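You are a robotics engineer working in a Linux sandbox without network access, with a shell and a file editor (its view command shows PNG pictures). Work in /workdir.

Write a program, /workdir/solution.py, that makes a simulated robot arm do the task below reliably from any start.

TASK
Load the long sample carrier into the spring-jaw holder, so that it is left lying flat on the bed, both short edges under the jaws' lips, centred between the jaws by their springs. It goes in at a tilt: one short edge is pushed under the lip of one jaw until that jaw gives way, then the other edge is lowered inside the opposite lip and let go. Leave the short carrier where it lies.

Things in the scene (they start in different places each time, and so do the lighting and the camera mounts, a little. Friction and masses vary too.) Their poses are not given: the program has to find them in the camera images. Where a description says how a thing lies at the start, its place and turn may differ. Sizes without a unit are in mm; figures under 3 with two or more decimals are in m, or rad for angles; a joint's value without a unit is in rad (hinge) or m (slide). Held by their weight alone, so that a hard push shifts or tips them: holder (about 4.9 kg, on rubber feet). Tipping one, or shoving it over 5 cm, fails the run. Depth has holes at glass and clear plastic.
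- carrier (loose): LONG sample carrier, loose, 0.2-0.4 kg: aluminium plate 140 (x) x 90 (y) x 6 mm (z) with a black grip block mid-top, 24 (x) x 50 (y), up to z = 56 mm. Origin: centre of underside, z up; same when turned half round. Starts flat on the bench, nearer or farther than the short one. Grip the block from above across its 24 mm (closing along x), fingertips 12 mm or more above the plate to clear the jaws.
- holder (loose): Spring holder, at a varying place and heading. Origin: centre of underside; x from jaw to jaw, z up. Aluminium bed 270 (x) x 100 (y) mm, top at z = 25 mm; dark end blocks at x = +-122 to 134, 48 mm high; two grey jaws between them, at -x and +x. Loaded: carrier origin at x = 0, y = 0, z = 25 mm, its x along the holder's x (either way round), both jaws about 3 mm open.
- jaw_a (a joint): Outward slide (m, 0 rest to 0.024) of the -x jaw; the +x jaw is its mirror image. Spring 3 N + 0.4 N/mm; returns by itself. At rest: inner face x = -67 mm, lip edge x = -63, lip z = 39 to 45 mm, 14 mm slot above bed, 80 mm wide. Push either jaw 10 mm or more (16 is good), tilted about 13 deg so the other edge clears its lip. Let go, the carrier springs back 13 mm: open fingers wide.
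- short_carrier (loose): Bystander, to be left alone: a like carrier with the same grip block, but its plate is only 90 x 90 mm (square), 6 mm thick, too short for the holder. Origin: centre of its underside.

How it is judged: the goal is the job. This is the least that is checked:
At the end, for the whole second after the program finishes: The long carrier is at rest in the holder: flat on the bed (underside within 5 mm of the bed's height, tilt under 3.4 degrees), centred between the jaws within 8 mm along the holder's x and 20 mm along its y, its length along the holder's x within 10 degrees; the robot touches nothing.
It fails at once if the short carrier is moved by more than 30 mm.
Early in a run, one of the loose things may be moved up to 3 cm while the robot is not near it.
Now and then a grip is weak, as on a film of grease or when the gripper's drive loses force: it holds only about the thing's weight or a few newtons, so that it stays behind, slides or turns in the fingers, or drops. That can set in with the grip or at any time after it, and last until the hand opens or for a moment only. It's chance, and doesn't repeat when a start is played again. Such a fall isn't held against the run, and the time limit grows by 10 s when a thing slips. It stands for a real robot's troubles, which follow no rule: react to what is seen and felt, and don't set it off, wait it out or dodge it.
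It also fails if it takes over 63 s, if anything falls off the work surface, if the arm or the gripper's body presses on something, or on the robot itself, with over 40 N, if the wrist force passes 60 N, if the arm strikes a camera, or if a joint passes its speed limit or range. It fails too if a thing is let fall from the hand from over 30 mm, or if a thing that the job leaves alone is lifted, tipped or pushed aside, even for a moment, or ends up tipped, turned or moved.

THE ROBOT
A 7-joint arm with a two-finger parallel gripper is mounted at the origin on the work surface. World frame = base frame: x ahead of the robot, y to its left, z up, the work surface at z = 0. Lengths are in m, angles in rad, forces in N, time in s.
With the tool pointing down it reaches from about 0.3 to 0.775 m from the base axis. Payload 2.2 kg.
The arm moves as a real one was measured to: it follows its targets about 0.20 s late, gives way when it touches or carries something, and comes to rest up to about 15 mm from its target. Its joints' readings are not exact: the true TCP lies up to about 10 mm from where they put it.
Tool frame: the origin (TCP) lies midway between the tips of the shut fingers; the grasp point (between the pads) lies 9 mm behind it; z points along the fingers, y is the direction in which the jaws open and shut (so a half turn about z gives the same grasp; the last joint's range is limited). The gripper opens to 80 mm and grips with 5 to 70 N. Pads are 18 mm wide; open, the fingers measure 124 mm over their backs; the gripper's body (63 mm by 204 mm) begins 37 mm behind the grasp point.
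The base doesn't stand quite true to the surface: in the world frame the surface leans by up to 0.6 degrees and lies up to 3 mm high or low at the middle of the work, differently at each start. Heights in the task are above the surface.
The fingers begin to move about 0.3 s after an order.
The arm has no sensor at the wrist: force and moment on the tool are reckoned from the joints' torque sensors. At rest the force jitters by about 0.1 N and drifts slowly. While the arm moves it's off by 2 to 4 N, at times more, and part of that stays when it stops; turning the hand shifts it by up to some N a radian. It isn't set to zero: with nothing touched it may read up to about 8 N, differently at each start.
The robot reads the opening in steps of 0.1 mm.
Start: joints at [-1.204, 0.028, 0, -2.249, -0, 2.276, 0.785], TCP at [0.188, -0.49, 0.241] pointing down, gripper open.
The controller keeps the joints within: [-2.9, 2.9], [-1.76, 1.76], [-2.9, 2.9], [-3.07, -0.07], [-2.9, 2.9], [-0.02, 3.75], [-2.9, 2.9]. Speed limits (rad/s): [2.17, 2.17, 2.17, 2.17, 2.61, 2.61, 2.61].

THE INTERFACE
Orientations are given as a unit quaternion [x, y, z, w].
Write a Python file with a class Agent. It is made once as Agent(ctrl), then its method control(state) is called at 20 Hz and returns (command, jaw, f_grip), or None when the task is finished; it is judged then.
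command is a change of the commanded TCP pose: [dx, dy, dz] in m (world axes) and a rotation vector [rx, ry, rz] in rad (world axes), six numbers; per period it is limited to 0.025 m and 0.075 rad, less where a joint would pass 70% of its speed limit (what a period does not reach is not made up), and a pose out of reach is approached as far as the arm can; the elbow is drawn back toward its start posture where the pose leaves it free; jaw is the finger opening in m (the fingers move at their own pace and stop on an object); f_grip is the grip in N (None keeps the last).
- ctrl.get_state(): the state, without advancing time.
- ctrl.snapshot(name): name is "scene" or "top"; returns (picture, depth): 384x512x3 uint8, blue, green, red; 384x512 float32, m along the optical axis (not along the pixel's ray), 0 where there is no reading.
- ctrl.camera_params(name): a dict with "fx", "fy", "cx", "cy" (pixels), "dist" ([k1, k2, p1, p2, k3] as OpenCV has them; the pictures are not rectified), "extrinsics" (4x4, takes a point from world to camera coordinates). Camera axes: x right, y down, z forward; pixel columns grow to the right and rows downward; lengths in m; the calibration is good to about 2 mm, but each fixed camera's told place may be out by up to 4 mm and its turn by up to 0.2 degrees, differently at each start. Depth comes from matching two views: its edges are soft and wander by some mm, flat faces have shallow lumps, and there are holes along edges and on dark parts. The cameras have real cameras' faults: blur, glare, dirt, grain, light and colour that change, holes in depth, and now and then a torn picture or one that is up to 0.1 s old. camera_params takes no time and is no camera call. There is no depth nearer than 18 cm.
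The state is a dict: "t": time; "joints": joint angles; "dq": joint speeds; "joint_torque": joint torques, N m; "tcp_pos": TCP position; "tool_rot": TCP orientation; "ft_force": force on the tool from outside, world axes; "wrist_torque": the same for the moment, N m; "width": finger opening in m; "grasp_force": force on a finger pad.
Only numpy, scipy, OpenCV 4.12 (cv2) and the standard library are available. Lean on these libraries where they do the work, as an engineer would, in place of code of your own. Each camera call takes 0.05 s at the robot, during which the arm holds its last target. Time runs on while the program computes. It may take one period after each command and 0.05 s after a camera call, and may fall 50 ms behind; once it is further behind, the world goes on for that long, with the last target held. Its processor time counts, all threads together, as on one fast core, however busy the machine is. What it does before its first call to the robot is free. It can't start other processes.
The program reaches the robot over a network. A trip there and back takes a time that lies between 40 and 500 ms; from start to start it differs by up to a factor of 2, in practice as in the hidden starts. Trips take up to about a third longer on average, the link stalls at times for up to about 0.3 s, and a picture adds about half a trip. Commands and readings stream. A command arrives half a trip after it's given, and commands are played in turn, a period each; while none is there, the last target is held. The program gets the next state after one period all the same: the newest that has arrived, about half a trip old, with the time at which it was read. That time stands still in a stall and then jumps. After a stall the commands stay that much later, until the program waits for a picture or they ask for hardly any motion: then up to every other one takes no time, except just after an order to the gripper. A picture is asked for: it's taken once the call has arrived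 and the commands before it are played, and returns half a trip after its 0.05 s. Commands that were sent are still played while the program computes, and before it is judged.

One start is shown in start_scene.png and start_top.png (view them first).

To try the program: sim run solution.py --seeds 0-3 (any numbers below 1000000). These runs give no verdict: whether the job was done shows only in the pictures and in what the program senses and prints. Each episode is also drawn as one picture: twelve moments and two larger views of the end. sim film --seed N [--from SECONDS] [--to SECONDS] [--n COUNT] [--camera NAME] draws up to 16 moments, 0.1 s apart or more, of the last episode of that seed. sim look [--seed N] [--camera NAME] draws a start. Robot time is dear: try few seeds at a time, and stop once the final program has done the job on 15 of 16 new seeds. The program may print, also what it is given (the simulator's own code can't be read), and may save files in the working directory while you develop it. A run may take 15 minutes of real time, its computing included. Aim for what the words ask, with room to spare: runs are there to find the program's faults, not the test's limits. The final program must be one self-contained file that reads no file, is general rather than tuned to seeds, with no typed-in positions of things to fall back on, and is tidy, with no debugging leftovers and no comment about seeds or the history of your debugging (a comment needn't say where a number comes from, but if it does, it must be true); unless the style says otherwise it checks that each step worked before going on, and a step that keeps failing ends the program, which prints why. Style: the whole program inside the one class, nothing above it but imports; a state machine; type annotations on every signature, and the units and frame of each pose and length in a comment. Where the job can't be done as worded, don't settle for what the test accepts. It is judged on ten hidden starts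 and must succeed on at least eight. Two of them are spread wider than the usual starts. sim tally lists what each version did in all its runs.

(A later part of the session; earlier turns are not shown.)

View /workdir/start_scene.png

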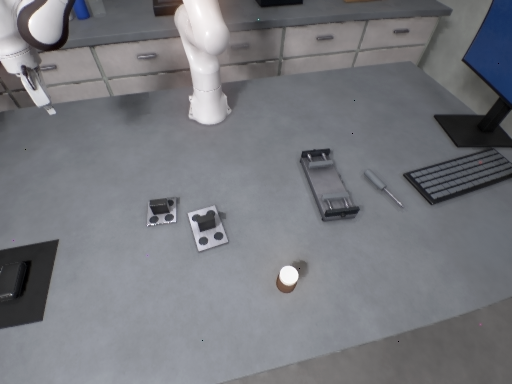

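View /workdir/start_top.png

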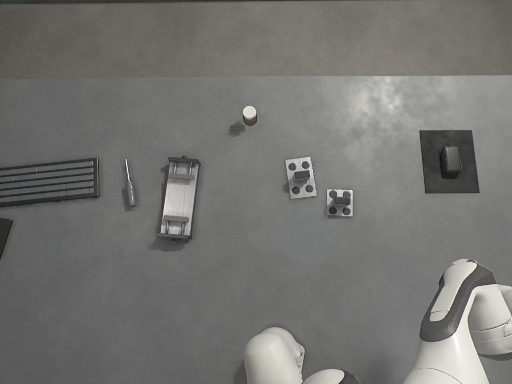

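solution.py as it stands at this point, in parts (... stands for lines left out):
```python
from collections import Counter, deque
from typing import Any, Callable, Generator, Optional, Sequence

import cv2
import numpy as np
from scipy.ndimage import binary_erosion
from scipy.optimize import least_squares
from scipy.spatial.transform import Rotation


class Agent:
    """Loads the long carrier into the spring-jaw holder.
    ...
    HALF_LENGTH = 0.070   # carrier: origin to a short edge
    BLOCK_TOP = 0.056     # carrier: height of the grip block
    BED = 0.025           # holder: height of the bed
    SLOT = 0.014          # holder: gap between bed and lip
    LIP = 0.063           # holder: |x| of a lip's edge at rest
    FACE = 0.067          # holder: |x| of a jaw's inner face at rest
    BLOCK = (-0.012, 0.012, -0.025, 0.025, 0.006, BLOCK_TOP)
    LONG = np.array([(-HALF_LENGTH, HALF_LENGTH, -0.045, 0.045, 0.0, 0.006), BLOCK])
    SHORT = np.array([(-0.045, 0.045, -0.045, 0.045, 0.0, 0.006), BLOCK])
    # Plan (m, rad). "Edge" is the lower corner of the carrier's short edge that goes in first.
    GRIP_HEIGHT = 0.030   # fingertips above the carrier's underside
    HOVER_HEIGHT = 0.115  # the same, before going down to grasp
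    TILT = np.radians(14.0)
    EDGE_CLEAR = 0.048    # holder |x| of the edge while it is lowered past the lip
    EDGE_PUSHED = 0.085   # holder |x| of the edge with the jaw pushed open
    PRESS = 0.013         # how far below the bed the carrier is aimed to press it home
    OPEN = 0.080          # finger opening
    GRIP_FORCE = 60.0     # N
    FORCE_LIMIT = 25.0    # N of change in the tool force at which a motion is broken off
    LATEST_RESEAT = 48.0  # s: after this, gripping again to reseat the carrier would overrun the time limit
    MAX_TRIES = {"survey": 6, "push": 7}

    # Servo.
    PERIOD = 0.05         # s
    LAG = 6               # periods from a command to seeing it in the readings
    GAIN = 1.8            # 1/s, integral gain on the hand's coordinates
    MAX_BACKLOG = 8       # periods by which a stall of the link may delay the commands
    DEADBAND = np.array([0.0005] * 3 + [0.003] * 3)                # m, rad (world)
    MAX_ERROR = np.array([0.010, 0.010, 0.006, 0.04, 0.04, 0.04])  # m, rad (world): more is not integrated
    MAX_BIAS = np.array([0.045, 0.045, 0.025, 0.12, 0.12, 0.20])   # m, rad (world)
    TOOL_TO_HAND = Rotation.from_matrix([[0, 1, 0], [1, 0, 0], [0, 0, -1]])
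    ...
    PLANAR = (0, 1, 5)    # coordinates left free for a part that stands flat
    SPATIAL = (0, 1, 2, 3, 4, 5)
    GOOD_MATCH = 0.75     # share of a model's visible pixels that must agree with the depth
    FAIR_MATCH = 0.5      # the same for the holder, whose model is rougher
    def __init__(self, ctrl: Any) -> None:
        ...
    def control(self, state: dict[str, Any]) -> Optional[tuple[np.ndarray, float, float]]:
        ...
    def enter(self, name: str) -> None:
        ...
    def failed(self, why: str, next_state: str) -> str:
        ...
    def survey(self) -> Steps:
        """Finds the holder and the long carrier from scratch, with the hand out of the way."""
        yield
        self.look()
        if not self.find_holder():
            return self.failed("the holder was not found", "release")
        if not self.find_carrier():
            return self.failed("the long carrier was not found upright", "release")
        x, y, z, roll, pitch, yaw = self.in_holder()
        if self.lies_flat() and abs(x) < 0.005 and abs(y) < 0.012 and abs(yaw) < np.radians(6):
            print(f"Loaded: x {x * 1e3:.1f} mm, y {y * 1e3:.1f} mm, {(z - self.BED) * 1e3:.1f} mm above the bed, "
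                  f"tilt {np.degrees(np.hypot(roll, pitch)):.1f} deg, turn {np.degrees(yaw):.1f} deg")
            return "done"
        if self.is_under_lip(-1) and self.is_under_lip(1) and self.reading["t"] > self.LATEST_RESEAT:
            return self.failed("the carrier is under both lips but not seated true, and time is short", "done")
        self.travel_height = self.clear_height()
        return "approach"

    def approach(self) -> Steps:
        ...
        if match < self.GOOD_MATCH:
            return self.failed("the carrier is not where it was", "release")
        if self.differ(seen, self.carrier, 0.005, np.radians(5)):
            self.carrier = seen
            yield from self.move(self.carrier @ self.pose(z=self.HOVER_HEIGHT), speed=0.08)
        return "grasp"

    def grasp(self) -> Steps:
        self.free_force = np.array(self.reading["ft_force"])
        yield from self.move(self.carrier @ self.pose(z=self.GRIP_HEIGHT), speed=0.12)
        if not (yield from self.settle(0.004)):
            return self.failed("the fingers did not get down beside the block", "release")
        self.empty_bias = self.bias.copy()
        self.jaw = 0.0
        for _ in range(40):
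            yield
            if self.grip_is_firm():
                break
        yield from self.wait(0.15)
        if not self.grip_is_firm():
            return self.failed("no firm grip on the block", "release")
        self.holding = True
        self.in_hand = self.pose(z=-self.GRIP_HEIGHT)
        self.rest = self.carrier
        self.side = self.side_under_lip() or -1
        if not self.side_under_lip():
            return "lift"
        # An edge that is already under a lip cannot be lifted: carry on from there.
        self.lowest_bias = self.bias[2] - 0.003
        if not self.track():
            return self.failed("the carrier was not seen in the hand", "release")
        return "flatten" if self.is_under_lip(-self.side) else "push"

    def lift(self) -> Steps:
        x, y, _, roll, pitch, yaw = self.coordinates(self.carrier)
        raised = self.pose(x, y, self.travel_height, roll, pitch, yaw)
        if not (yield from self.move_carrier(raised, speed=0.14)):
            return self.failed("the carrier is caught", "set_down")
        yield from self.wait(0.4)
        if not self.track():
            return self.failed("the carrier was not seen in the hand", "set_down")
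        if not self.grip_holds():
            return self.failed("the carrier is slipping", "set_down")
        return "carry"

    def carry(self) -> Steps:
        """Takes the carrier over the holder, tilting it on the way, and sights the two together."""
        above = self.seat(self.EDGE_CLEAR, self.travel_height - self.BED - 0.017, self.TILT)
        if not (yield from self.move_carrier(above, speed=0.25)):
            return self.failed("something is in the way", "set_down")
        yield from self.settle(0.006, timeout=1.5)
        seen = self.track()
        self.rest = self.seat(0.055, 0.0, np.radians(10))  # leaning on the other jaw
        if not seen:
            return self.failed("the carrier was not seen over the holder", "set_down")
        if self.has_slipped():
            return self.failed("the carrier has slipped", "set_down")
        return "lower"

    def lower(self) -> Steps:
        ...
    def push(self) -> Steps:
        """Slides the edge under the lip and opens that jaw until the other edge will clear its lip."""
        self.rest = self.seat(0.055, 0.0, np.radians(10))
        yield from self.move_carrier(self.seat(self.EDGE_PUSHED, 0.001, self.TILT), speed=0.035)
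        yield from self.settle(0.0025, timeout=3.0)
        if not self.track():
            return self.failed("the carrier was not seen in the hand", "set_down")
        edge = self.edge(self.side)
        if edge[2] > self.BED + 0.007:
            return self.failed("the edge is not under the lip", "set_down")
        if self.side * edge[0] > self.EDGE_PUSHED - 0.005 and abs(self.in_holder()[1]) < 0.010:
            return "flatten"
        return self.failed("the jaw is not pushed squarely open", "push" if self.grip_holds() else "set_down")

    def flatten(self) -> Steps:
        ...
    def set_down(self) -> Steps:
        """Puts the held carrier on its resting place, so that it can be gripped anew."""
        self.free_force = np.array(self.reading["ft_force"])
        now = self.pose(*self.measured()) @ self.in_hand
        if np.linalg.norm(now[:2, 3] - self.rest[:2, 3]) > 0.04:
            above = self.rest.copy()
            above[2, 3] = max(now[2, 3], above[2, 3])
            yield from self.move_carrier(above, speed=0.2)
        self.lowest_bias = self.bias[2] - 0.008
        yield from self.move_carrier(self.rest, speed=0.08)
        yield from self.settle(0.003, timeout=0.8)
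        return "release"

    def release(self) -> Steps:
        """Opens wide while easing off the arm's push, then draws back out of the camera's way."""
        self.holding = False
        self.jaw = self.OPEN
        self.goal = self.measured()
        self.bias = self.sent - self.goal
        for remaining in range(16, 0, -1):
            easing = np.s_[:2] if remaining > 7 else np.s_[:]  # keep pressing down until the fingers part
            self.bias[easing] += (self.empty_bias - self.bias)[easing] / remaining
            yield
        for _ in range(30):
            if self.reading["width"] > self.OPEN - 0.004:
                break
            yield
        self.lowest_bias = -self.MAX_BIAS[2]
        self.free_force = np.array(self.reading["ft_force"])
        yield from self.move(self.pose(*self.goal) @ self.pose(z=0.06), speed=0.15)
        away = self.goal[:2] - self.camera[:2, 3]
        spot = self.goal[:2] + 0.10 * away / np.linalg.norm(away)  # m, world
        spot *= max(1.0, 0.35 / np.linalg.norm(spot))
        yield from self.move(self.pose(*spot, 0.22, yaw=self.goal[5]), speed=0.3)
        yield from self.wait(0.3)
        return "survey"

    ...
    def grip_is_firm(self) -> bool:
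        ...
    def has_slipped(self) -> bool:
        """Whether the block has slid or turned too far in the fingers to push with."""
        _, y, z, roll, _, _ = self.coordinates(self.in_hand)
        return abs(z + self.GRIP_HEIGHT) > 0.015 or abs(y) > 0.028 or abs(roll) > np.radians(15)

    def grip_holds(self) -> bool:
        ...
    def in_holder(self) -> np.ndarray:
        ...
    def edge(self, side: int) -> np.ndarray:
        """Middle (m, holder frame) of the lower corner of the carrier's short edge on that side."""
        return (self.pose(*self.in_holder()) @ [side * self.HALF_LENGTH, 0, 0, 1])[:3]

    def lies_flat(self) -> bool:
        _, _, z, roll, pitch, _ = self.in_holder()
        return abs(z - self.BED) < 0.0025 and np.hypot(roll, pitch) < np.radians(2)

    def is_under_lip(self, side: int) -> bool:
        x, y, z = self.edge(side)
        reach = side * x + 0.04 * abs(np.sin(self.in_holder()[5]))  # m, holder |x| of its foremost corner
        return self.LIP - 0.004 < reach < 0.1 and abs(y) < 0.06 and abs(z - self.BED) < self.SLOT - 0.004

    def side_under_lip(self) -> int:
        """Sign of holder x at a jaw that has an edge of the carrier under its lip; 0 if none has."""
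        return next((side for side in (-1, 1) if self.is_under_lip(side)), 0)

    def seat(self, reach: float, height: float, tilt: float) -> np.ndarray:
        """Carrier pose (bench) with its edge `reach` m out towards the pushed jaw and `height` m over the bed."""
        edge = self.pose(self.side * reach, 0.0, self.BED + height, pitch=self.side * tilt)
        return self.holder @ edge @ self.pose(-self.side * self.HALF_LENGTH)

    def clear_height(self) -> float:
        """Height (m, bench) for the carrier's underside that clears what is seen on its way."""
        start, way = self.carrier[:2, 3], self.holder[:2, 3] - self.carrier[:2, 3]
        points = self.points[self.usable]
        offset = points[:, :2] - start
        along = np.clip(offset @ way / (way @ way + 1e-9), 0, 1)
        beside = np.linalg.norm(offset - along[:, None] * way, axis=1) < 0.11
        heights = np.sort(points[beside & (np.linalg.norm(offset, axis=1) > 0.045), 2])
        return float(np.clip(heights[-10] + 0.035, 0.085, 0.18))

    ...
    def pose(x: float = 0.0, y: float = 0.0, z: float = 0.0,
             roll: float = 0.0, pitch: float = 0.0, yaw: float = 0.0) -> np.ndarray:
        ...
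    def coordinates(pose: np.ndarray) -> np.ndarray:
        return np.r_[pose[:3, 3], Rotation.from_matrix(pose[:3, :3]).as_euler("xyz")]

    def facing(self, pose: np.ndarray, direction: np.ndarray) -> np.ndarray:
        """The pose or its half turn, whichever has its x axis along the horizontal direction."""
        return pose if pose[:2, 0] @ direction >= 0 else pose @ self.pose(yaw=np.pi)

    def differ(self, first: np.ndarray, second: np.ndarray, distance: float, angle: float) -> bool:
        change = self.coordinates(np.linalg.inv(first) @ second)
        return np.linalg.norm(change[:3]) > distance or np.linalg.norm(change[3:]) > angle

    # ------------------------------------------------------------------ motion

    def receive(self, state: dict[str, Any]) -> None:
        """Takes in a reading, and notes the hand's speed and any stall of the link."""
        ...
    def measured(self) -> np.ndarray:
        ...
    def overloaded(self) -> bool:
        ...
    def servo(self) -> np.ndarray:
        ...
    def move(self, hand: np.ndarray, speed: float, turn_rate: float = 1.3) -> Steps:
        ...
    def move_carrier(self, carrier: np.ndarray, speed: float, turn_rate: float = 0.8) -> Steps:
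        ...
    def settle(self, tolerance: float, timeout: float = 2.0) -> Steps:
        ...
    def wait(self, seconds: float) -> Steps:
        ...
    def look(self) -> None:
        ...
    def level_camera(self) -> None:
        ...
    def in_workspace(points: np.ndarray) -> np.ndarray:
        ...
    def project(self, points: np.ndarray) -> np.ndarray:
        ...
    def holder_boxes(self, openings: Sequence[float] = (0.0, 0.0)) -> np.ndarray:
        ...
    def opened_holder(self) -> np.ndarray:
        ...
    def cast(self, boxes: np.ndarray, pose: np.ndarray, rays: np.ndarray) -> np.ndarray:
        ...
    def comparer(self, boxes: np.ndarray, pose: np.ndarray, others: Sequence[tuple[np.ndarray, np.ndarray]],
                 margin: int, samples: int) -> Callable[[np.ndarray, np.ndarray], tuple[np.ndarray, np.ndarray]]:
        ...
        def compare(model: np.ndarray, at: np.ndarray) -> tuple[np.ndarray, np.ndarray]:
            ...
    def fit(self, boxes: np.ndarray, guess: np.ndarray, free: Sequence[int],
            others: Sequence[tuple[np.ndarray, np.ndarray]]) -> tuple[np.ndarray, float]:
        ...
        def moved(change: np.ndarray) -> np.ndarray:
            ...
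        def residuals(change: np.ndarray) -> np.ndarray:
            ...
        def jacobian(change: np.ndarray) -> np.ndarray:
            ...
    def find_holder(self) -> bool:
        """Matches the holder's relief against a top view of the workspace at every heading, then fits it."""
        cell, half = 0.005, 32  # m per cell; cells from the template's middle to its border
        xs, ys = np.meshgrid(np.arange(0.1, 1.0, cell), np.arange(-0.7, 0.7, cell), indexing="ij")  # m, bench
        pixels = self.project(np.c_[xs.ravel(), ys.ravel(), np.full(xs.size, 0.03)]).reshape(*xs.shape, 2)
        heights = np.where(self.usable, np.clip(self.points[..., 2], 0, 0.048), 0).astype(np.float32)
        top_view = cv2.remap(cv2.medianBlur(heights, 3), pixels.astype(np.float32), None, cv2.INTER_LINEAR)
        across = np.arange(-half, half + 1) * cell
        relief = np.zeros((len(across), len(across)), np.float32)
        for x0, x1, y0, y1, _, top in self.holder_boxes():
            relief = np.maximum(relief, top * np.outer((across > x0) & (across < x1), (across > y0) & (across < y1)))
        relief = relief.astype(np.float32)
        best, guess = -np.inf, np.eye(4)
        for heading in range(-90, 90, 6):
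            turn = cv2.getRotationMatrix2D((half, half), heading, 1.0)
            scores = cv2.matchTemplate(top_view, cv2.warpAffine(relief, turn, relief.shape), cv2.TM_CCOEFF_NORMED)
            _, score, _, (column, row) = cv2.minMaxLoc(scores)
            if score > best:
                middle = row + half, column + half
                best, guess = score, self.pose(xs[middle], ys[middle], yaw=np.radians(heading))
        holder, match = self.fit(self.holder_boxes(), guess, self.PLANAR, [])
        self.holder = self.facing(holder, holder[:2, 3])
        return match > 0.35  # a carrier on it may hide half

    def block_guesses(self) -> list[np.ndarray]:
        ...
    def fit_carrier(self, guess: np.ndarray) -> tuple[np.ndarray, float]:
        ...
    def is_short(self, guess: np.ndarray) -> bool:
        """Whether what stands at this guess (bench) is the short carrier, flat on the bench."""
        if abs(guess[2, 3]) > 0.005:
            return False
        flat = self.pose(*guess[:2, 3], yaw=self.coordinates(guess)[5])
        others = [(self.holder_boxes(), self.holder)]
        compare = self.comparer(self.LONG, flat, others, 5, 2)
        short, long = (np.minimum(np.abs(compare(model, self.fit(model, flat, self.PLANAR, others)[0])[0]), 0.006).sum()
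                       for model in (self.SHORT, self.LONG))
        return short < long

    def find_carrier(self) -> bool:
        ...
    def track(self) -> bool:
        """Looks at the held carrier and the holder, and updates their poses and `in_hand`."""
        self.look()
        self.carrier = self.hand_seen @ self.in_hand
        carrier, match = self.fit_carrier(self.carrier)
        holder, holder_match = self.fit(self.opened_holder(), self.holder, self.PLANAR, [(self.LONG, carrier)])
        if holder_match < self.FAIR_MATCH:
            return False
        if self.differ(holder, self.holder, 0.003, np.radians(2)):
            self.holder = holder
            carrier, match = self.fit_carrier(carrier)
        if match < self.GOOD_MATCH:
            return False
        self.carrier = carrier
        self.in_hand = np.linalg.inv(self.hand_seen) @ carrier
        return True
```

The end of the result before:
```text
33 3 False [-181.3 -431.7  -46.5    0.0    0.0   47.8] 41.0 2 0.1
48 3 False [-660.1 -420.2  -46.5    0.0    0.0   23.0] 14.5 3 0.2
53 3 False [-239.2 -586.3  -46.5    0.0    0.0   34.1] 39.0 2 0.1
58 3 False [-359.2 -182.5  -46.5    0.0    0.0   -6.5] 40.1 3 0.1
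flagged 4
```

```bash
cd /workdir; cat > ed.py <<'E'
s=open('solution.py').read()
def rep(a,b,n=1):
    global s
    assert s.count(a)==n,a
    s=s.replace(a,b)
def between(a,b,new):
    global s
    i=s.index(a);j=s.index(b,i);s=s[:i]+new+s[j:]
rep("""        holder, match = self.fit(self.holder_boxes(), guess, self.PLANAR, [])
""","""        usable = self.usable
        self.usable = usable & ~binary_dilation(self.points[..., 2] > 0.0505)  # anything higher lies on top of it
        holder, match = self.fit(self.holder_boxes(), guess, self.PLANAR, [])
        self.usable = usable
""")
rep("import binary_erosion","import binary_dilation, binary_erosion")
rep("FORCE_LIMIT = 25.0","FORCE_LIMIT = 28.0")
rep("""    OPEN = 0.080 ""","""    SAG = 0.007           # how far the arm gives way (world z) under the carrier's weight
    LOOK_HEIGHT = 0.22    # TCP height (world) at which the hand is out of the camera's way
    OPEN = 0.080 """)
rep("""raised = self.pose(x, y, self.travel_height, roll, pitch, yaw)
""","""raised = self.pose(x, y, self.travel_height, roll, pitch, yaw)  # bench
        self.bias[2] += self.SAG
""")
rep("heights[-10] + 0.035, 0.085, 0.18","heights[-10] + 0.045, 0.095, 0.18")
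rep("""        above = self.seat(self.EDGE_CLEAR, self.travel_height - self.BED - 0.017, self.TILT)
""","""        edge_height = self.travel_height - self.HALF_LENGTH * np.sin(self.TILT)  # m, bench
        above = self.seat(self.EDGE_CLEAR, edge_height - self.BED, self.TILT)  # bench
""")
rep("self.seat(0.055, 0.0, np.radians(10))  # leaning on the other jaw","self.leaning()")
rep("self.seat(0.055, 0.0, np.radians(10))","self.leaning()")
rep("""    def clear_height""","""    def leaning(self) -> np.ndarray:
        \"\"\"Carrier pose (bench) in which it rests by itself: its edge on the bed, the other end on a jaw.\"\"\"
        return self.seat(0.055, 0.0, np.radians(10))

    def clear_height""")
between("        yield from self.move(self.pose(*self.goal) @ self.pose(z=0.06)","        yield from self.wait(0.3)","""        yield from self.move(self.pose(*self.goal) @ self.pose(z=0.06), speed=0.15)
        if self.goal[2] < self.LOOK_HEIGHT:
            away = self.goal[:2] - self.camera[:2, 3]
            spot = self.goal[:2] + 0.10 * away / np.linalg.norm(away)  # m, world
            spot *= max(1.0, 0.35 / np.linalg.norm(spot))              # not too near the base
            yield from self.move(self.pose(*spot, self.LOOK_HEIGHT, yaw=self.goal[5]), speed=0.3)
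""")
rep("abs(guess[2, 3]) > 0.005","abs(guess[2, 3]) > 0.008")
rep("""        x, y, z, roll, pitch, yaw = self.in_holder()
""","""        x, y, z, roll, pitch, yaw = self.in_holder()  # m, rad, holder frame
""")
rep("@ self.in_hand\n        if np.linalg","@ self.in_hand  # carrier pose, bench\n        if np.linalg")
rep("above = self.rest.copy()","above = self.rest.copy()  # bench")
rep("edge = self.edge(self.side)\n","edge = self.edge(self.side)  # m, holder frame\n")
rep("pitch=self.side * tilt)\n","pitch=self.side * tilt)  # holder frame\n")
rep("self.coordinates(self.in_hand)\n","self.coordinates(self.in_hand)  # m, rad, hand frame\n")
rep("self.coordinates(self.carrier)\n","self.coordinates(self.carrier)  # m, rad, bench\n")
rep("""    def is_under_lip(self, side: int) -> bool:
        x, y, z = self.edge(side)
""","""    def is_under_lip(self, side: int) -> bool:
        x, y, z = self.edge(side)  # m, holder frame
""")
rep("""angle: float) -> bool:
""","""angle: float) -> bool:
        \"\"\"Whether two poses in one frame are more than `distance` m or `angle` rad apart.\"\"\"
""")
rep("""    def grasp(self) -> Steps:
""","""    def grasp(self) -> Steps:
        \"\"\"Goes down round the grip block and closes on it.\"\"\"
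""")
rep("""    def lift(self) -> Steps:
""","""    def lift(self) -> Steps:
        \"\"\"Raises the carrier straight up and checks that it came along.\"\"\"
""")
rep("""[:2, 3] - self.carrier[:2, 3]
""","""[:2, 3] - self.carrier[:2, 3]  # m, bench
""")
rep("""        flat = self.pose(*guess[:2, 3], yaw=self.coordinates(guess)[5])
""","""        flat = self.pose(*guess[:2, 3], yaw=self.coordinates(guess)[5])  # bench
""")
open('solution.py','w').write(s)
E
python3 ed.py; OMP_NUM_THREADS=1 python3 syn.py; OMP_NUM_THREADS=1 python3 off.py | head -8; awk 'length>120' solution.py; sed -n 1,300p solution.py
```

```text
flagged 0
True True [606.9 191.4   0.0   0.0   0.0 -26.2] [612.1 -17.9   0.0   0.2   0.4  41.0] 3 0.98 0.095 0.09 0.16 0.88
True True [452.2 255.3   0.0   0.0   0.0 -22.4] [585.0 -56.5  -0.0  -0.1  -0.1  -7.7] 3 0.97 0.095 0.08 0.14 1.03
True True [611.8  84.1   0.0   0.0   0.0   4.4] [ 619.2 -307.9   -0.1    0.4   -0.1  -12.9] 3 0.96 0.095 0.08 0.19 1.19
True True [556.5 129.3   0.0   0.0   0.0  24.0] [ 590.1 -300.6   -0.1   -0.0    0.1   10.4] 3 0.94 0.095 0.1 0.2 1.1
True True [700.3 145.1   0.0   0.0   0.0 -22.5] [ 650.0 -173.1   -0.0   -0.2    0.3  -12.0] 3 0.97 0.095 0.07 0.17 0.85
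True True [629.4  89.4   0.0   0.0   0.0 -11.4] [484.4 -99.3   0.0   0.2  -0.1 -17.0] 3 0.95 0.095 0.08 0.16 1.19
True True [643.5  78.4   0.0   0.0   0.0  -6.7] [ 543.2 -153.2    0.0    0.6    0.1  -20.9] 3 0.97 0.095 0.06 0.14 0.71
True True [563.6 221.1   0.0   0.0   0.0 -15.0] [640.8 -75.9   0.1   0.0   0.1  25.3] 3 0.98 0.095 0.09 0.16 0.9
from collections import Counter, deque
from typing import Any, Callable, Generator, Optional, Sequence

import cv2
import numpy as np
from scipy.ndimage import binary_dilation, binary_erosion
from scipy.optimize import least_squares
from scipy.spatial.transform import Rotation


class Agent:
    """Loads the long carrier into the spring-jaw holder.

    States, when all goes well:
        survey > approach > grasp > lift > carry > lower > push > flatten > release > survey
    The last survey finds the carrier loaded and ends the program. A step that fails leads, through
    set_down if the carrier is still held, to release and a new survey, which starts again from
    wherever the carrier lies. A state is a generator: it yields once per control period and
    returns the name of the next state.

    Lengths are in m, angles in rad, forces in N. Poses are 4x4 matrices; "coordinates" are
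    [x, y, z, roll, pitch, yaw]. Frames:
        world    the robot's base; the hand's pose is read and commanded in it.
        bench    the world as the scene camera sees it, levelled so that the bench top is z = 0. It
                 is a few mm off the world: the grasp tolerates that, and `in_hand` absorbs it.
        hand     origin at the TCP, x along the closing direction, z up the fingers.
        carrier, holder   as in the task; x is chosen to point away from the robot.
    """

    Steps = Generator[None, None, Any]

    # Parts (m). A box is (x0, x1, y0, y1, z0, z1) in its part's frame.
    HALF_LENGTH = 0.070   # carrier: origin to a short edge
    BLOCK_TOP = 0.056     # carrier: height of the grip block
    BED = 0.025           # holder: height of the bed
    SLOT = 0.014          # holder: gap between bed and lip
    LIP = 0.063           # holder: |x| of a lip's edge at rest
    FACE = 0.067          # holder: |x| of a jaw's inner face at rest
    BLOCK = (-0.012, 0.012, -0.025, 0.025, 0.006, BLOCK_TOP)
    LONG = np.array([(-HALF_LENGTH, HALF_LENGTH, -0.045, 0.045, 0.0, 0.006), BLOCK])
    SHORT = np.array([(-0.045, 0.045, -0.045, 0.045, 0.0, 0.006), BLOCK])

    # Plan (m, rad). "Edge" is the lower corner of the carrier's short edge that goes in first.
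    GRIP_HEIGHT = 0.030   # fingertips above the carrier's underside
    HOVER_HEIGHT = 0.115  # the same, before going down to grasp
    TILT = np.radians(14.0)
    EDGE_CLEAR = 0.048    # holder |x| of the edge while it is lowered past the lip
    EDGE_PUSHED = 0.085   # holder |x| of the edge with the jaw pushed open
    PRESS = 0.013         # how far below the bed the carrier is aimed to press it home
    SAG = 0.007           # how far the arm gives way (world z) under the carrier's weight
    LOOK_HEIGHT = 0.22    # TCP height (world) at which the hand is out of the camera's way
    OPEN = 0.080          # finger opening
    GRIP_FORCE = 60.0     # N
    FORCE_LIMIT = 28.0    # N of change in the tool force at which a motion is broken off
    LATEST_RESEAT = 48.0  # s: after this, gripping again to reseat the carrier would overrun the time limit
    MAX_TRIES = {"survey": 6, "push": 7}

    # Servo.
    PERIOD = 0.05         # s
    LAG = 6               # periods from a command to seeing it in the readings
    GAIN = 1.8            # 1/s, integral gain on the hand's coordinates
    MAX_BACKLOG = 8       # periods by which a stall of the link may delay the commands
    DEADBAND = np.array([0.0005] * 3 + [0.003] * 3)                # m, rad (world)
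    MAX_ERROR = np.array([0.010, 0.010, 0.006, 0.04, 0.04, 0.04])  # m, rad (world): more is not integrated
    MAX_BIAS = np.array([0.045, 0.045, 0.025, 0.12, 0.12, 0.20])   # m, rad (world)
    TOOL_TO_HAND = Rotation.from_matrix([[0, 1, 0], [1, 0, 0], [0, 0, -1]])

    # Depth fitting.
    PLANAR = (0, 1, 5)    # coordinates left free for a part that stands flat
    SPATIAL = (0, 1, 2, 3, 4, 5)
    GOOD_MATCH = 0.75     # share of a model's visible pixels that must agree with the depth
    FAIR_MATCH = 0.5      # the same for the holder, whose model is rougher

    def __init__(self, ctrl: Any) -> None:
        self.ctrl = ctrl
        camera = ctrl.camera_params("scene")
        self.intrinsics = np.array([[camera["fx"], 0, camera["cx"]], [0, camera["fy"], camera["cy"]], [0, 0, 1]])
        self.distortion = np.asarray(camera["dist"], float)
        self.camera = np.linalg.inv(camera["extrinsics"])  # pose in the world; in the bench frame once levelled
        self.rays = np.empty(0)     # per pixel, bench frame, scaled to 1 m of depth
        self.depth = np.empty(0)    # m, latest picture
        self.points = np.empty(0)   # m, bench frame, per pixel
        self.usable = np.empty(0)   # pixels that have depth and do not show the robot
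        self.hand_seen = np.eye(4)  # hand pose (world) when the picture was taken

        self.holder = np.eye(4)     # bench frame
        self.carrier = np.eye(4)    # bench frame, as last seen
        self.in_hand = np.eye(4)    # carrier pose in the hand frame
        self.rest = np.eye(4)       # bench frame: where the carrier is put if it must be let go
        self.travel_height = 0.0    # m, bench frame: carrier's underside on the way to the holder
        self.side = -1              # sign of holder x at the jaw that is pushed

        self.reading = ctrl.get_state()
        self.stale = 0                         # periods for which no newer reading has arrived
        self.backlog = 0                       # periods by which the commands run late after a stall
        self.speed = 0.0                       # m/s of the TCP, from the readings
        self.goal = self.measured()            # hand coordinates wanted (world)
        self.sent = self.goal.copy()           # hand coordinates commanded so far (world)
        self.goals = deque([self.goal], maxlen=self.LAG + self.MAX_BACKLOG + 1)
        self.bias = np.zeros(6)                # m, rad (world): added to the goal against sag and friction
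        self.empty_bias = np.zeros(6)          # the same, as it was with the hand empty
        self.lowest_bias = -self.MAX_BIAS[2]   # m (world z): bounds how hard the servo presses down
        self.free_force = np.array(self.reading["ft_force"])  # N (world), read while touching nothing
        self.jaw = self.OPEN
        self.holding = False

        self.states: dict[str, Callable[[], Agent.Steps]] = {
            step.__name__: step for step in (self.survey, self.approach, self.grasp, self.lift, self.carry,
                                             self.lower, self.push, self.flatten, self.set_down, self.release)}
        self.tries: Counter[str] = Counter()
        self.trouble = ""
        self.state = ""
        self.steps: Optional[Agent.Steps] = None
        self.enter("survey")

    # ------------------------------------------------------------------ state machine

    def control(self, state: dict[str, Any]) -> Optional[tuple[np.ndarray, float, float]]:
        self.receive(state)
        if self.holding and state["width"] < 0.015:
            self.holding = False
            self.enter(self.failed("the carrier slipped out of the fingers", "release"))
        while self.steps is not None:
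            try:
                next(self.steps)
                return self.servo(), self.jaw, self.GRIP_FORCE
            except StopIteration as finished:
                self.enter(finished.value)
        return None

    def enter(self, name: str) -> None:
        """Switches state, or gives up if that state has been tried too often."""
        self.tries[name] += 1
        if self.tries[name] > self.MAX_TRIES.get(name, np.inf):
            if self.holding:
                self.tries["survey"] = self.MAX_TRIES["survey"]
                name = "set_down"
            else:
                print(f"Giving up after repeated failures; the last: {self.trouble}")
                name = "done"
        self.state = name
        self.steps = None if name == "done" else self.states[name]()

    def failed(self, why: str, next_state: str) -> str:
        self.trouble = f"{self.state}: {why}"
        print(f"{self.reading['t']:.1f} s, {self.trouble}")
        return next_state

    def survey(self) -> Steps:
        """Finds the holder and the long carrier from scratch, with the hand out of the way."""
        yield
        self.look()
        if not self.find_holder():
            return self.failed("the holder was not found", "release")
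        if not self.find_carrier():
            return self.failed("the long carrier was not found upright", "release")
        x, y, z, roll, pitch, yaw = self.in_holder()  # m, rad, holder frame
        if self.lies_flat() and abs(x) < 0.005 and abs(y) < 0.012 and abs(yaw) < np.radians(6):
            print(f"Loaded: x {x * 1e3:.1f} mm, y {y * 1e3:.1f} mm, {(z - self.BED) * 1e3:.1f} mm above the bed, "
                  f"tilt {np.degrees(np.hypot(roll, pitch)):.1f} deg, turn {np.degrees(yaw):.1f} deg")
            return "done"
        if self.is_under_lip(-1) and self.is_under_lip(1) and self.reading["t"] > self.LATEST_RESEAT:
            return self.failed("the carrier is under both lips but not seated true, and time is short", "done")
        self.travel_height = self.clear_height()
        return "approach"

    def approach(self) -> Steps:
        """Brings the open hand over the grip block and checks that the carrier is still there."""
        yield from self.move(self.carrier @ self.pose(z=self.HOVER_HEIGHT), speed=0.35)
        if not (yield from self.settle(0.008)):
            return self.failed("the hand did not get above the carrier", "release")
        self.look()
        seen, match = self.fit(self.LONG, self.carrier, self.PLANAR, [(self.holder_boxes(), self.holder)])
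        if match < self.GOOD_MATCH:
            return self.failed("the carrier is not where it was", "release")
        if self.differ(seen, self.carrier, 0.005, np.radians(5)):
            self.carrier = seen
            yield from self.move(self.carrier @ self.pose(z=self.HOVER_HEIGHT), speed=0.08)
        return "grasp"

    def grasp(self) -> Steps:
        """Goes down round the grip block and closes on it."""
        self.free_force = np.array(self.reading["ft_force"])
        yield from self.move(self.carrier @ self.pose(z=self.GRIP_HEIGHT), speed=0.12)
        if not (yield from self.settle(0.004)):
            return self.failed("the fingers did not get down beside the block", "release")
        self.empty_bias = self.bias.copy()
        self.jaw = 0.0
        for _ in range(40):
            yield
            if self.grip_is_firm():
                break
        yield from self.wait(0.15)
        if not self.grip_is_firm():
            return self.failed("no firm grip on the block", "release")
        self.holding = True
        self.in_hand = self.pose(z=-self.GRIP_HEIGHT)
        self.rest = self.carrier
        self.side = self.side_under_lip() or -1
        if not self.side_under_lip():
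            return "lift"
        # An edge that is already under a lip cannot be lifted: carry on from there.
        self.lowest_bias = self.bias[2] - 0.003
        if not self.track():
            return self.failed("the carrier was not seen in the hand", "release")
        return "flatten" if self.is_under_lip(-self.side) else "push"

    def lift(self) -> Steps:
        """Raises the carrier straight up and checks that it came along."""
        x, y, _, roll, pitch, yaw = self.coordinates(self.carrier)  # m, rad, bench
        raised = self.pose(x, y, self.travel_height, roll, pitch, yaw)  # bench
        self.bias[2] += self.SAG
        if not (yield from self.move_carrier(raised, speed=0.14)):
            return self.failed("the carrier is caught", "set_down")
        yield from self.wait(0.4)
        if not self.track():
            return self.failed("the carrier was not seen in the hand", "set_down")
        if not self.grip_holds():
            return self.failed("the carrier is slipping", "set_down")
        return "carry"

    def carry(self) -> Steps:
        """Takes the carrier over the holder, tilting it on the way, and sights the two together."""
        edge_height = self.travel_height - self.HALF_LENGTH * np.sin(self.TILT)  # m, bench
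        above = self.seat(self.EDGE_CLEAR, edge_height - self.BED, self.TILT)  # bench
        if not (yield from self.move_carrier(above, speed=0.25)):
            return self.failed("something is in the way", "set_down")
        yield from self.settle(0.006, timeout=1.5)
        seen = self.track()
        self.rest = self.leaning()
        if not seen:
            return self.failed("the carrier was not seen over the holder", "set_down")
        if self.has_slipped():
            return self.failed("the carrier has slipped", "set_down")
        return "lower"

    def lower(self) -> Steps:
        """Brings the edge down to the bed, just short of the lip."""
        self.free_force = np.array(self.reading["ft_force"])
        yield from self.move_carrier(self.seat(self.EDGE_CLEAR, 0.025, self.TILT), speed=0.08)
        self.lowest_bias = self.bias[2] - 0.010
        yield from self.move_carrier(self.seat(self.EDGE_CLEAR, 0.001, self.TILT), speed=0.04)
        yield from self.settle(0.003)
        if not self.track() or self.has_slipped():
            return self.failed("the carrier has slipped", "set_down")
        if self.edge(self.side)[2] > self.BED + 0.006:
            return self.failed("the edge did not reach the bed", "set_down")
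        self.lowest_bias = self.bias[2] - 0.004
        return "push"

    def push(self) -> Steps:
        """Slides the edge under the lip and opens that jaw until the other edge will clear its lip."""
        self.rest = self.leaning()
        yield from self.move_carrier(self.seat(self.EDGE_PUSHED, 0.001, self.TILT), speed=0.035)
        yield from self.settle(0.0025, timeout=3.0)
        if not self.track():
            return self.failed("the carrier was not seen in the hand", "set_down")
        edge = self.edge(self.side)  # m, holder frame
        if edge[2] > self.BED + 0.007:
            return self.failed("the edge is not under the lip", "set_down")
        if self.side * edge[0] > self.EDGE_PUSHED - 0.005 and abs(self.in_holder()[1]) < 0.010:
            return "flatten"
        return self.failed("the jaw is not pushed squarely open", "push" if self.grip_holds() else "set_down")

    def flatten(self) -> Steps:
        """Lowers the other edge inside its lip, with the jaw held open, and presses the plate home."""
        yield from self.move_carrier(self.seat(self.EDGE_PUSHED, 0.0, 0.0), speed=0.03, turn_rate=0.25)
        # Friction on a jaw's face can hold an edge up, so the soft arm is aimed below the bed.
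        self.lowest_bias = self.bias[2] = self.empty_bias[2]
        yield from self.move_carrier(self.seat(self.EDGE_PUSHED, -self.PRESS, 0.0), speed=0.04)
        yield from self.wait(0.6)
        if not self.track():
            return self.failed("the carrier was not seen in the hand", "release")
        if self.edge(-self.side)[2] > self.BED + self.SLOT / 2:
            return self.failed("the other edge did not go down", "push" if self.grip_holds() else "release")
        return "release"

    def set_down(self) -> Steps:
        """Puts the held carrier on its resting place, so that it can be gripped anew."""
        self.free_force = np.array(self.reading["ft_force"])
        now = self.pose(*self.measured()) @ self.in_hand  # carrier pose, bench
        if np.linalg.norm(now[:2, 3] - self.rest[:2, 3]) > 0.04:
            above = self.rest.copy()  # bench
            above[2, 3] = max(now[2, 3], above[2, 3])
            yield from self.move_carrier(above, speed=0.2)
        self.lowest_bias = self.bias[2] - 0.008
        yield from self.move_carrier(self.rest, speed=0.08)
        yield from self.settle(0.003, timeout=0.8)
        return "release"

    def release(self) -> Steps:
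        """Opens wide while easing off the arm's push, then draws back out of the camera's way."""
        self.holding = False
        self.jaw = self.OPEN
        self.goal = self.measured()
        self.bias = self.sent - self.goal
        for remaining in range(16, 0, -1):
            easing = np.s_[:2] if remaining > 7 else np.s_[:]  # keep pressing down until the fingers part
            self.bias[easing] += (self.empty_bias - self.bias)[easing] / remaining
            yield
```

```bash
cd /workdir; sim run solution.py --seeds 100-115 | tee final.txt | grep -v printed:
```

```text
seed 100: ran (39.33 s, 1.58 s of it while the program computed)
  peaks (forces smoothed over 0.04 s; joint_speed as a share of its limit): {'wrist_N': 13.35, 'joint_speed': 0.53}
    9.8 s, lift: the carrier slipped out of the fingers
    Loaded: x -0.3 mm, y 0.6 mm, -0.1 mm above the bed, tilt 0.6 deg, turn -1.3 deg
seed 101: ran (30.14 s, 1.26 s of it while the program computed)
  peaks (forces smoothed over 0.04 s; joint_speed as a share of its limit): {'wrist_N': 12.86, 'joint_speed': 0.31}
    Loaded: x 0.0 mm, y 0.5 mm, 0.1 mm above the bed, tilt 0.5 deg, turn 2.9 deg
seed 102: ran (31.12 s, 1.23 s of it while the program computed)
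  peaks (forces smoothed over 0.04 s; joint_speed as a share of its limit): {'wrist_N': 12.44, 'joint_speed': 0.3}
    Loaded: x -0.5 mm, y 2.7 mm, 0.3 mm above the bed, tilt 0.4 deg, turn 1.5 deg
seed 103: ran (30.77 s, 1.36 s of it while the program computed)
  peaks (forces smoothed over 0.04 s; joint_speed as a share of its limit): {'wrist_N': 12.17, 'joint_speed': 0.44}
    Loaded: x -0.2 mm, y 3.2 mm, 0.3 mm above the bed, tilt 0.3 deg, turn -0.5 deg
seed 104: ran (29.59 s, 1.31 s of it while the program computed)
  peaks (forces smoothed over 0.04 s; joint_speed as a share of its limit): {'wrist_N': 12.39, 'joint_speed': 0.34}
    Loaded: x -0.5 mm, y 0.6 mm, -0.2 mm above the bed, tilt 0.1 deg, turn -0.8 deg
seed 105: ran (31.67 s, 1.44 s of it while the program computed)
  peaks (forces smoothed over 0.04 s; joint_speed as a share of its limit): {'wrist_N': 13.0, 'joint_speed': 0.28}
    Loaded: x -1.4 mm, y -1.7 mm, 0.1 mm above the bed, tilt 0.5 deg, turn -0.1 deg
seed 106: ran (32.12 s, 1.52 s of it while the program computed)
  peaks (forces smoothed over 0.04 s; joint_speed as a share of its limit): {'wrist_N': 12.59, 'joint_speed': 0.38}
    Loaded: x -0.9 mm, y 0.4 mm, 0.1 mm above the bed, tilt 0.2 deg, turn 0.7 deg
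seed 107: ran (29.95 s, 1.42 s of it while the program computed)
  peaks (forces smoothed over 0.04 s; joint_speed as a share of its limit): {'wrist_N': 13.53, 'joint_speed': 0.35}
    Loaded: x -1.3 mm, y 1.4 mm, 0.4 mm above the bed, tilt 0.4 deg, turn -0.0 deg
seed 108: ran (31.47 s, 1.55 s of it while the program computed)
  peaks (forces smoothed over 0.04 s; joint_speed as a share of its limit): {'wrist_N': 12.9, 'joint_speed': 0.31}
    Loaded: x -0.6 mm, y 2.7 mm, 0.4 mm above the bed, tilt 0.3 deg, turn -0.0 deg
seed 109: ran (31.89 s, 1.43 s of it while the program computed)
  peaks (forces smoothed over 0.04 s; joint_speed as a share of its limit): {'wrist_N': 12.72, 'joint_speed': 0.38}
    Loaded: x -1.5 mm, y 1.6 mm, -0.1 mm above the bed, tilt 0.2 deg, turn 0.3 deg
seed 110: ran (30.93 s, 1.52 s of it while the program computed)
  peaks (forces smoothed over 0.04 s; joint_speed as a share of its limit): {'wrist_N': 13.82, 'joint_speed': 0.33}
    Loaded: x -2.0 mm, y -1.1 mm, 0.5 mm above the bed, tilt 0.4 deg, turn -0.4 deg
seed 111: ran (29.96 s, 1.52 s of it while the program computed)
  peaks (forces smoothed over 0.04 s; joint_speed as a share of its limit): {'wrist_N': 12.88, 'joint_speed': 0.43}
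    Loaded: x -1.6 mm, y 0.5 mm, -0.1 mm above the bed, tilt 0.6 deg, turn 0.9 deg
seed 112: ran (30.03 s, 1.18 s of it while the program computed)
  peaks (forces smoothed over 0.04 s; joint_speed as a share of its limit): {'wrist_N': 12.11, 'joint_speed': 0.36}
    Loaded: x -0.6 mm, y 1.2 mm, 0.0 mm above the bed, tilt 0.5 deg, turn 0.0 deg
seed 113: ran (29.67 s, 1.56 s of it while the program computed)
  peaks (forces smoothed over 0.04 s; joint_speed as a share of its limit): {'wrist_N': 13.24, 'joint_speed': 0.3}
    Loaded: x -1.4 mm, y -0.4 mm, 0.2 mm above the bed, tilt 0.6 deg, turn 1.1 deg
seed 114: ran (28.31 s, 1.43 s of it while the program computed)
  peaks (forces smoothed over 0.04 s; joint_speed as a share of its limit): {'wrist_N': 13.08, 'joint_speed': 0.3}
    Loaded: x -2.0 mm, y 0.9 mm, 0.3 mm above the bed, tilt 0.2 deg, turn 1.6 deg
seed 115: ran (29.56 s, 1.47 s of it while the program computed)
  peaks (forces smoothed over 0.04 s; joint_speed as a share of its limit): {'wrist_N': 12.7, 'joint_speed': 0.33}
    Loaded: x -1.6 mm, y -0.4 mm, 0.4 mm above the bed, tilt 1.2 deg, turn 0.9 deg
seed 100 drawn, picture: /workdir/pics/film_47_100.png
seed 101 drawn, picture: /workdir/pics/film_47_101.png
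seed 102 drawn, picture: /workdir/pics/film_47_102.png
seed 103 drawn, picture: /workdir/pics/film_47_103.png
seed 104 drawn, picture: /workdir/pics/film_47_104.png
seed 105 drawn, picture: /workdir/pics/film_47_105.png
seed 106 drawn, picture: /workdir/pics/film_47_106.png
seed 107 drawn, picture: /workdir/pics/film_47_107.png
seed 108 drawn, picture: /workdir/pics/film_47_108.png
seed 109 drawn, picture: /workdir/pics/film_47_109.png
seed 110 drawn, picture: /workdir/pics/film_47_110.png
seed 111 drawn, picture: /workdir/pics/film_47_111.png
seed 112 drawn, picture: /workdir/pics/film_47_112.png
seed 113 drawn, picture: /workdir/pics/film_47_113.png
seed 114 drawn, picture: /workdir/pics/film_47_114.png
seed 115 drawn, picture: /workdir/pics/film_47_115.png
16 run
```

```bash
cd /workdir; sim tally; python3 - <<'E'
import cv2,numpy as np
t=[]
for s in range(100,116):
    im=cv2.imread(f'pics/film_47_{s}.png')[675:,600:][150:340,260:500];im=cv2.resize(im,None,fx=2,fy=2,interpolation=cv2.INTER_CUBIC);cv2.putText(im,str(s),(5,25),0,.8,(0,255,255),2);t.append(im)
cv2.imwrite('o.png',np.vstack([np.hstack(t[i:i+4]) for i in range(0,16,4)]))
E
mkdir -p scratch; mv an*.py cap.py dev.py ed.py exp.py f_* fault.txt mk.sh off.py per.py run2.txt syn.py tr.py v_*.png viz.py wrap.txt data final.txt scratch/; ls
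```

View /workdir/o.png

View /workdir/pics/film_47_100.png

```text
versions 1-2: 10 runs
version 3, dev.py: 4 runs, on seeds 0-3; peak wrist force 13 N, highest fall 0 mm, largest shift of a thing to be left alone 0 mm
version 4, dev.py: 8 runs, on seeds 3-10; peak wrist force 15 N, highest fall 0 mm, largest shift of a thing to be left alone 0 mm
version 5, f_a.py: 1 runs, on seeds 11; peak wrist force 13 N, highest fall 0 mm, largest shift of a thing to be left alone 0 mm
version 6, f_b.py: 1 runs, on seeds 12; peak wrist force 13 N, highest fall 57 mm, largest shift of a thing to be left alone 0 mm
version 7, f_c.py: 1 runs, on seeds 13; peak wrist force 13 N, highest fall 49 mm, largest shift of a thing to be left alone 0 mm
version 8, f_d.py: 1 runs, on seeds 14; peak wrist force 11 N, highest fall 0 mm, largest shift of a thing to be left alone 0 mm
version 9, f_e.py: 1 runs, on seeds 15; peak wrist force 13 N, highest fall 0 mm, largest shift of a thing to be left alone 0 mm
version 10, f_a.py: 1 runs, on seeds 12; peak wrist force 12 N, highest fall 48 mm, largest shift of a thing to be left alone 0 mm
version 11, f_b.py: 1 runs, on seeds 15; peak wrist force 13 N, highest fall 48 mm, largest shift of a thing to be left alone 0 mm
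version 12, f_c.py: 1 runs, on seeds 16; peak wrist force 12 N, highest fall 0 mm, largest shift of a thing to be left alone 0 mm
version 13, f_d.py: 1 runs, on seeds 17; peak wrist force 12 N, highest fall 38 mm, largest shift of a thing to be left alone 0 mm
version 14, solution.py as it stands: 16 runs, on seeds 100-115; peak wrist force 14 N, highest fall 0 mm, largest shift of a thing to be left alone 0 mm
o.png
pics
scratch
solution.py
start_scene.png
start_top.png
```

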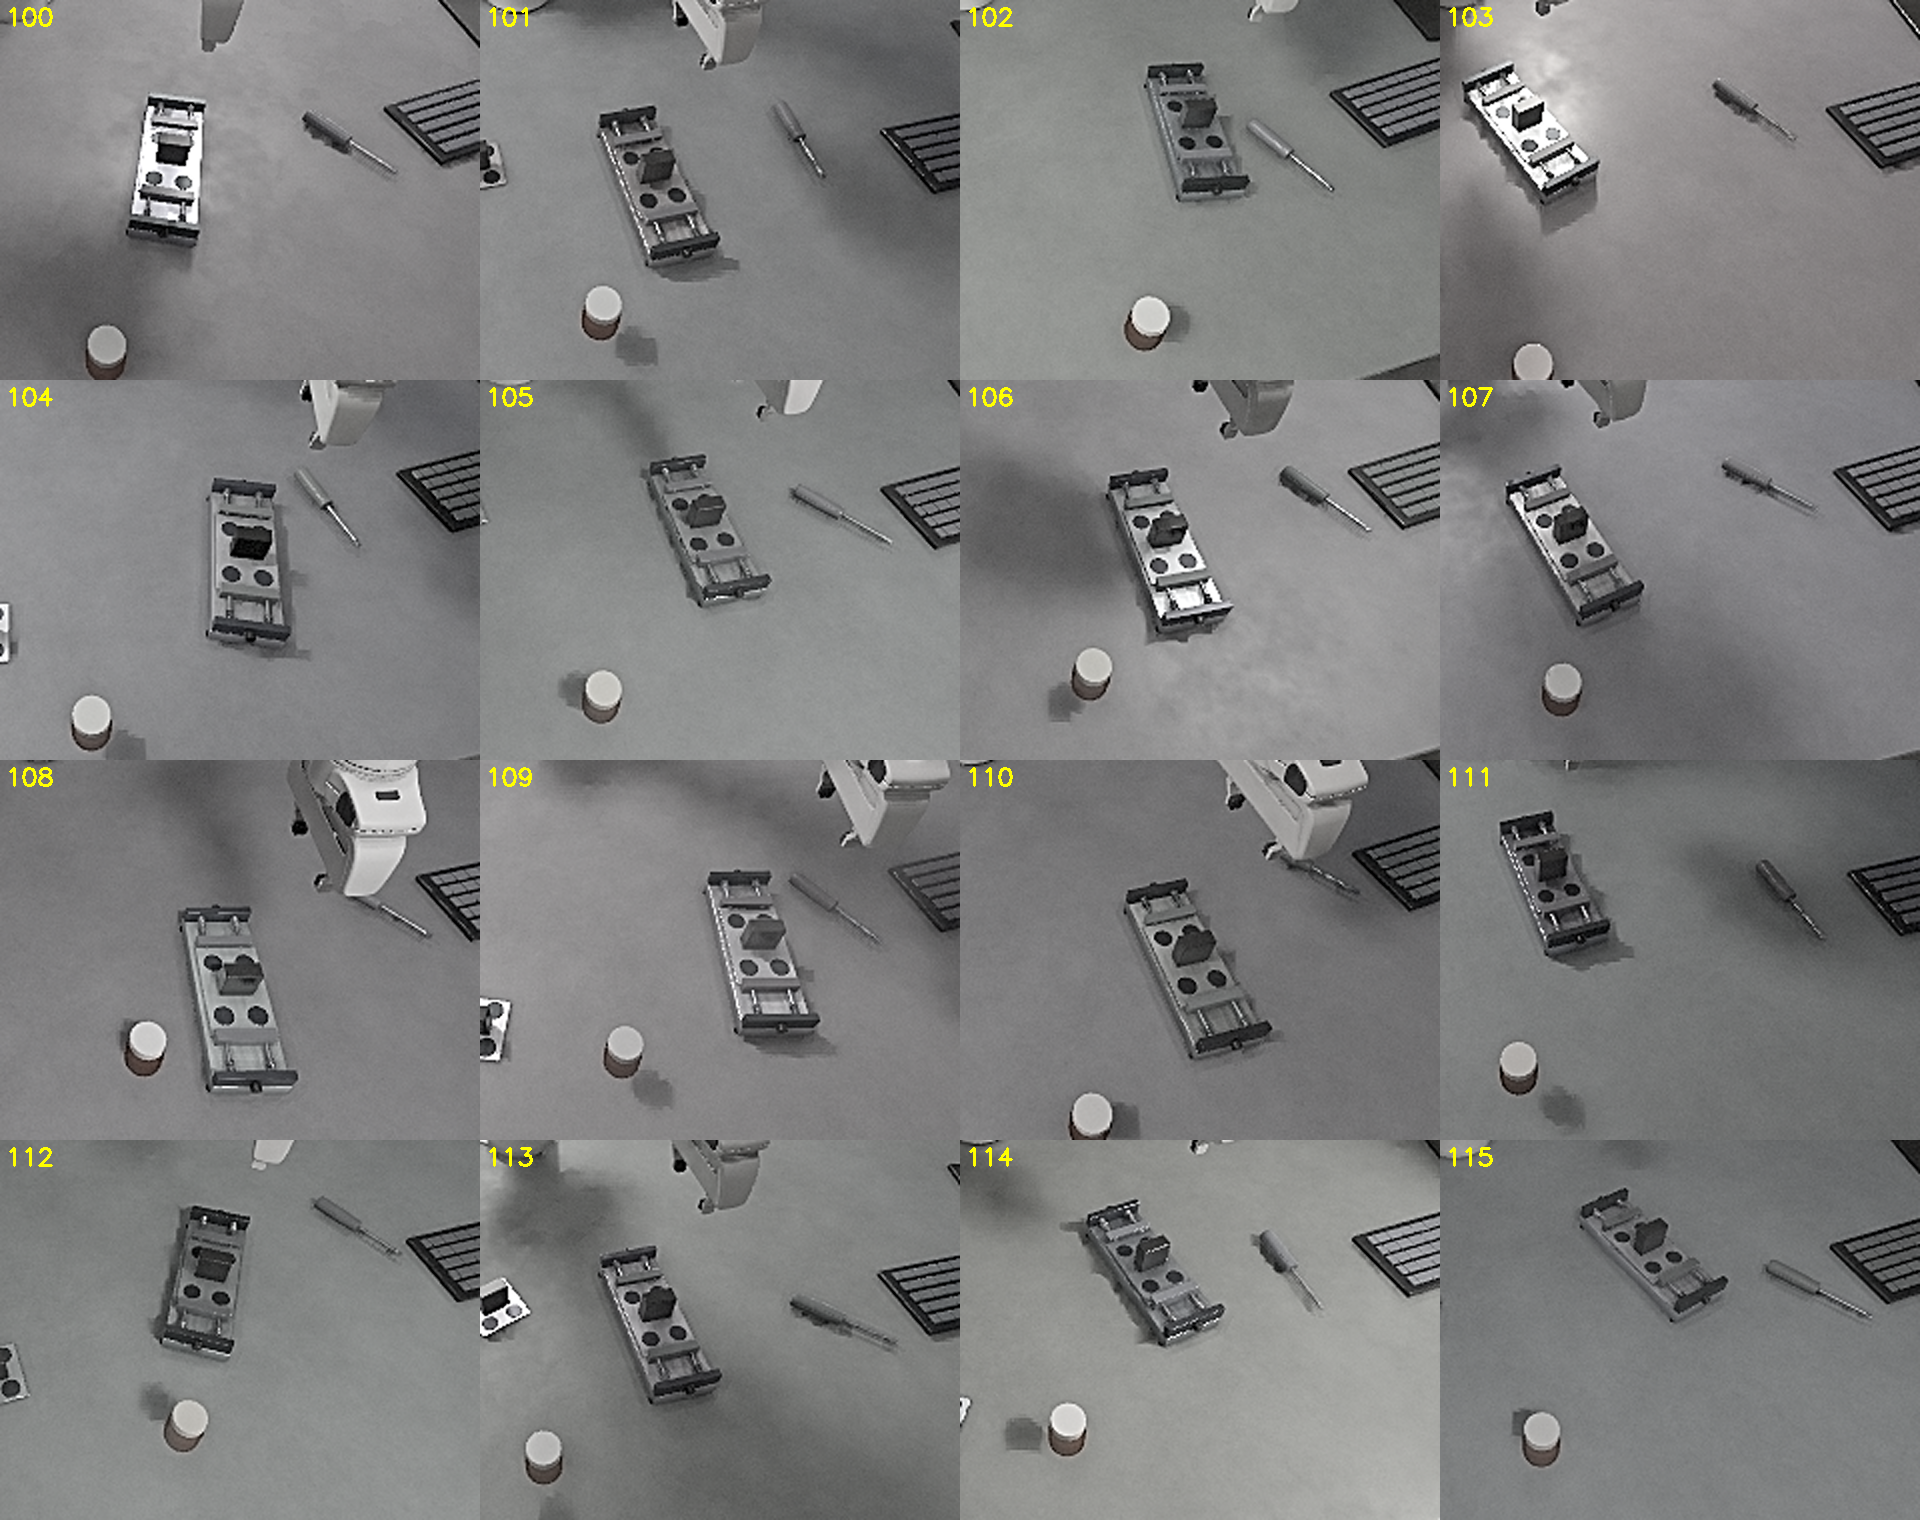

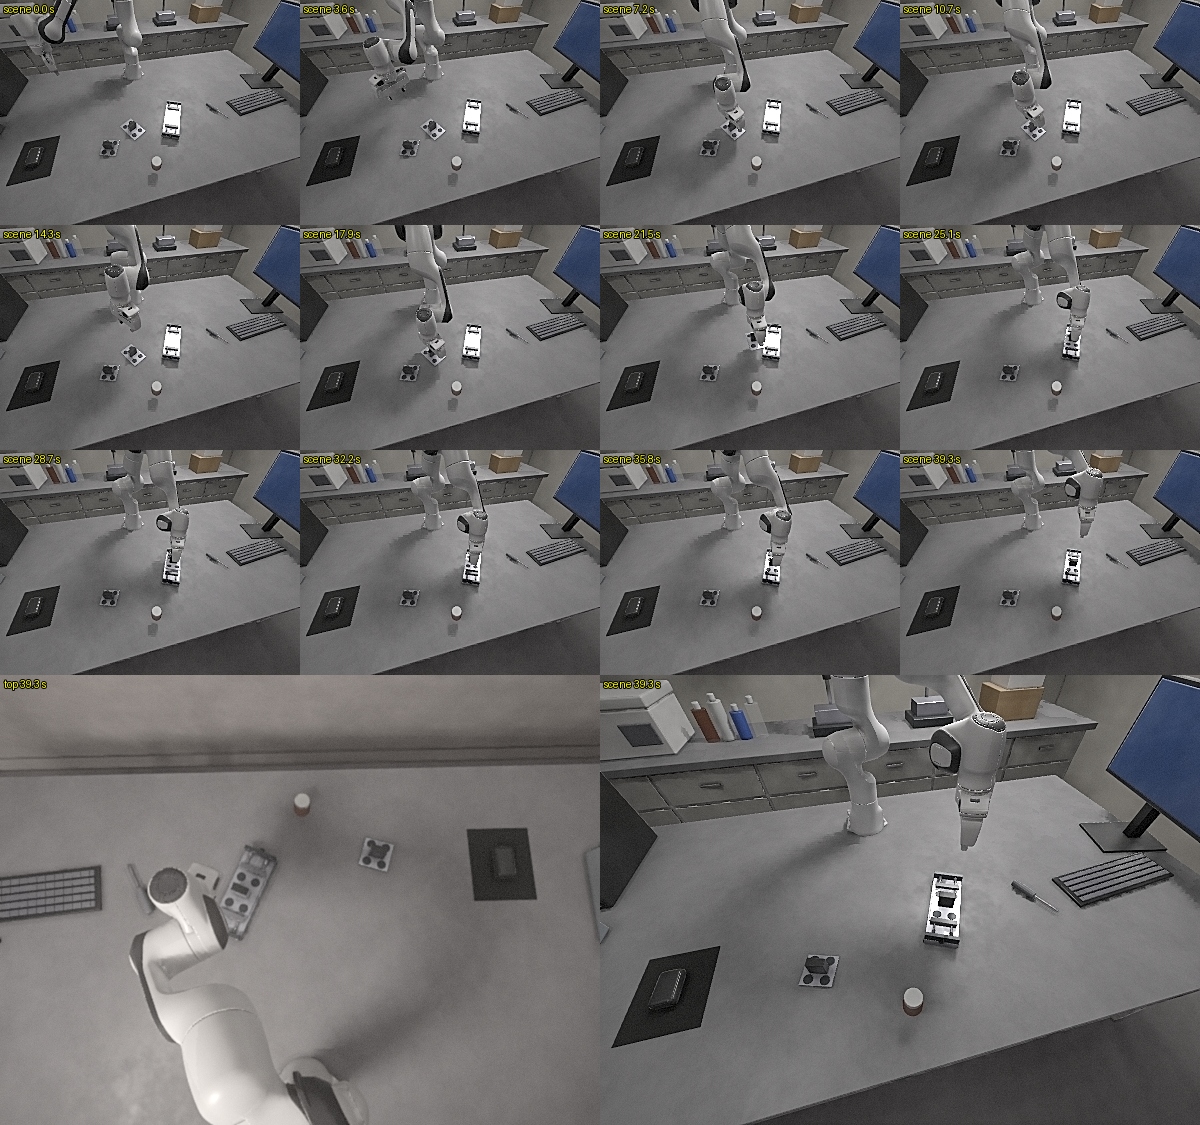

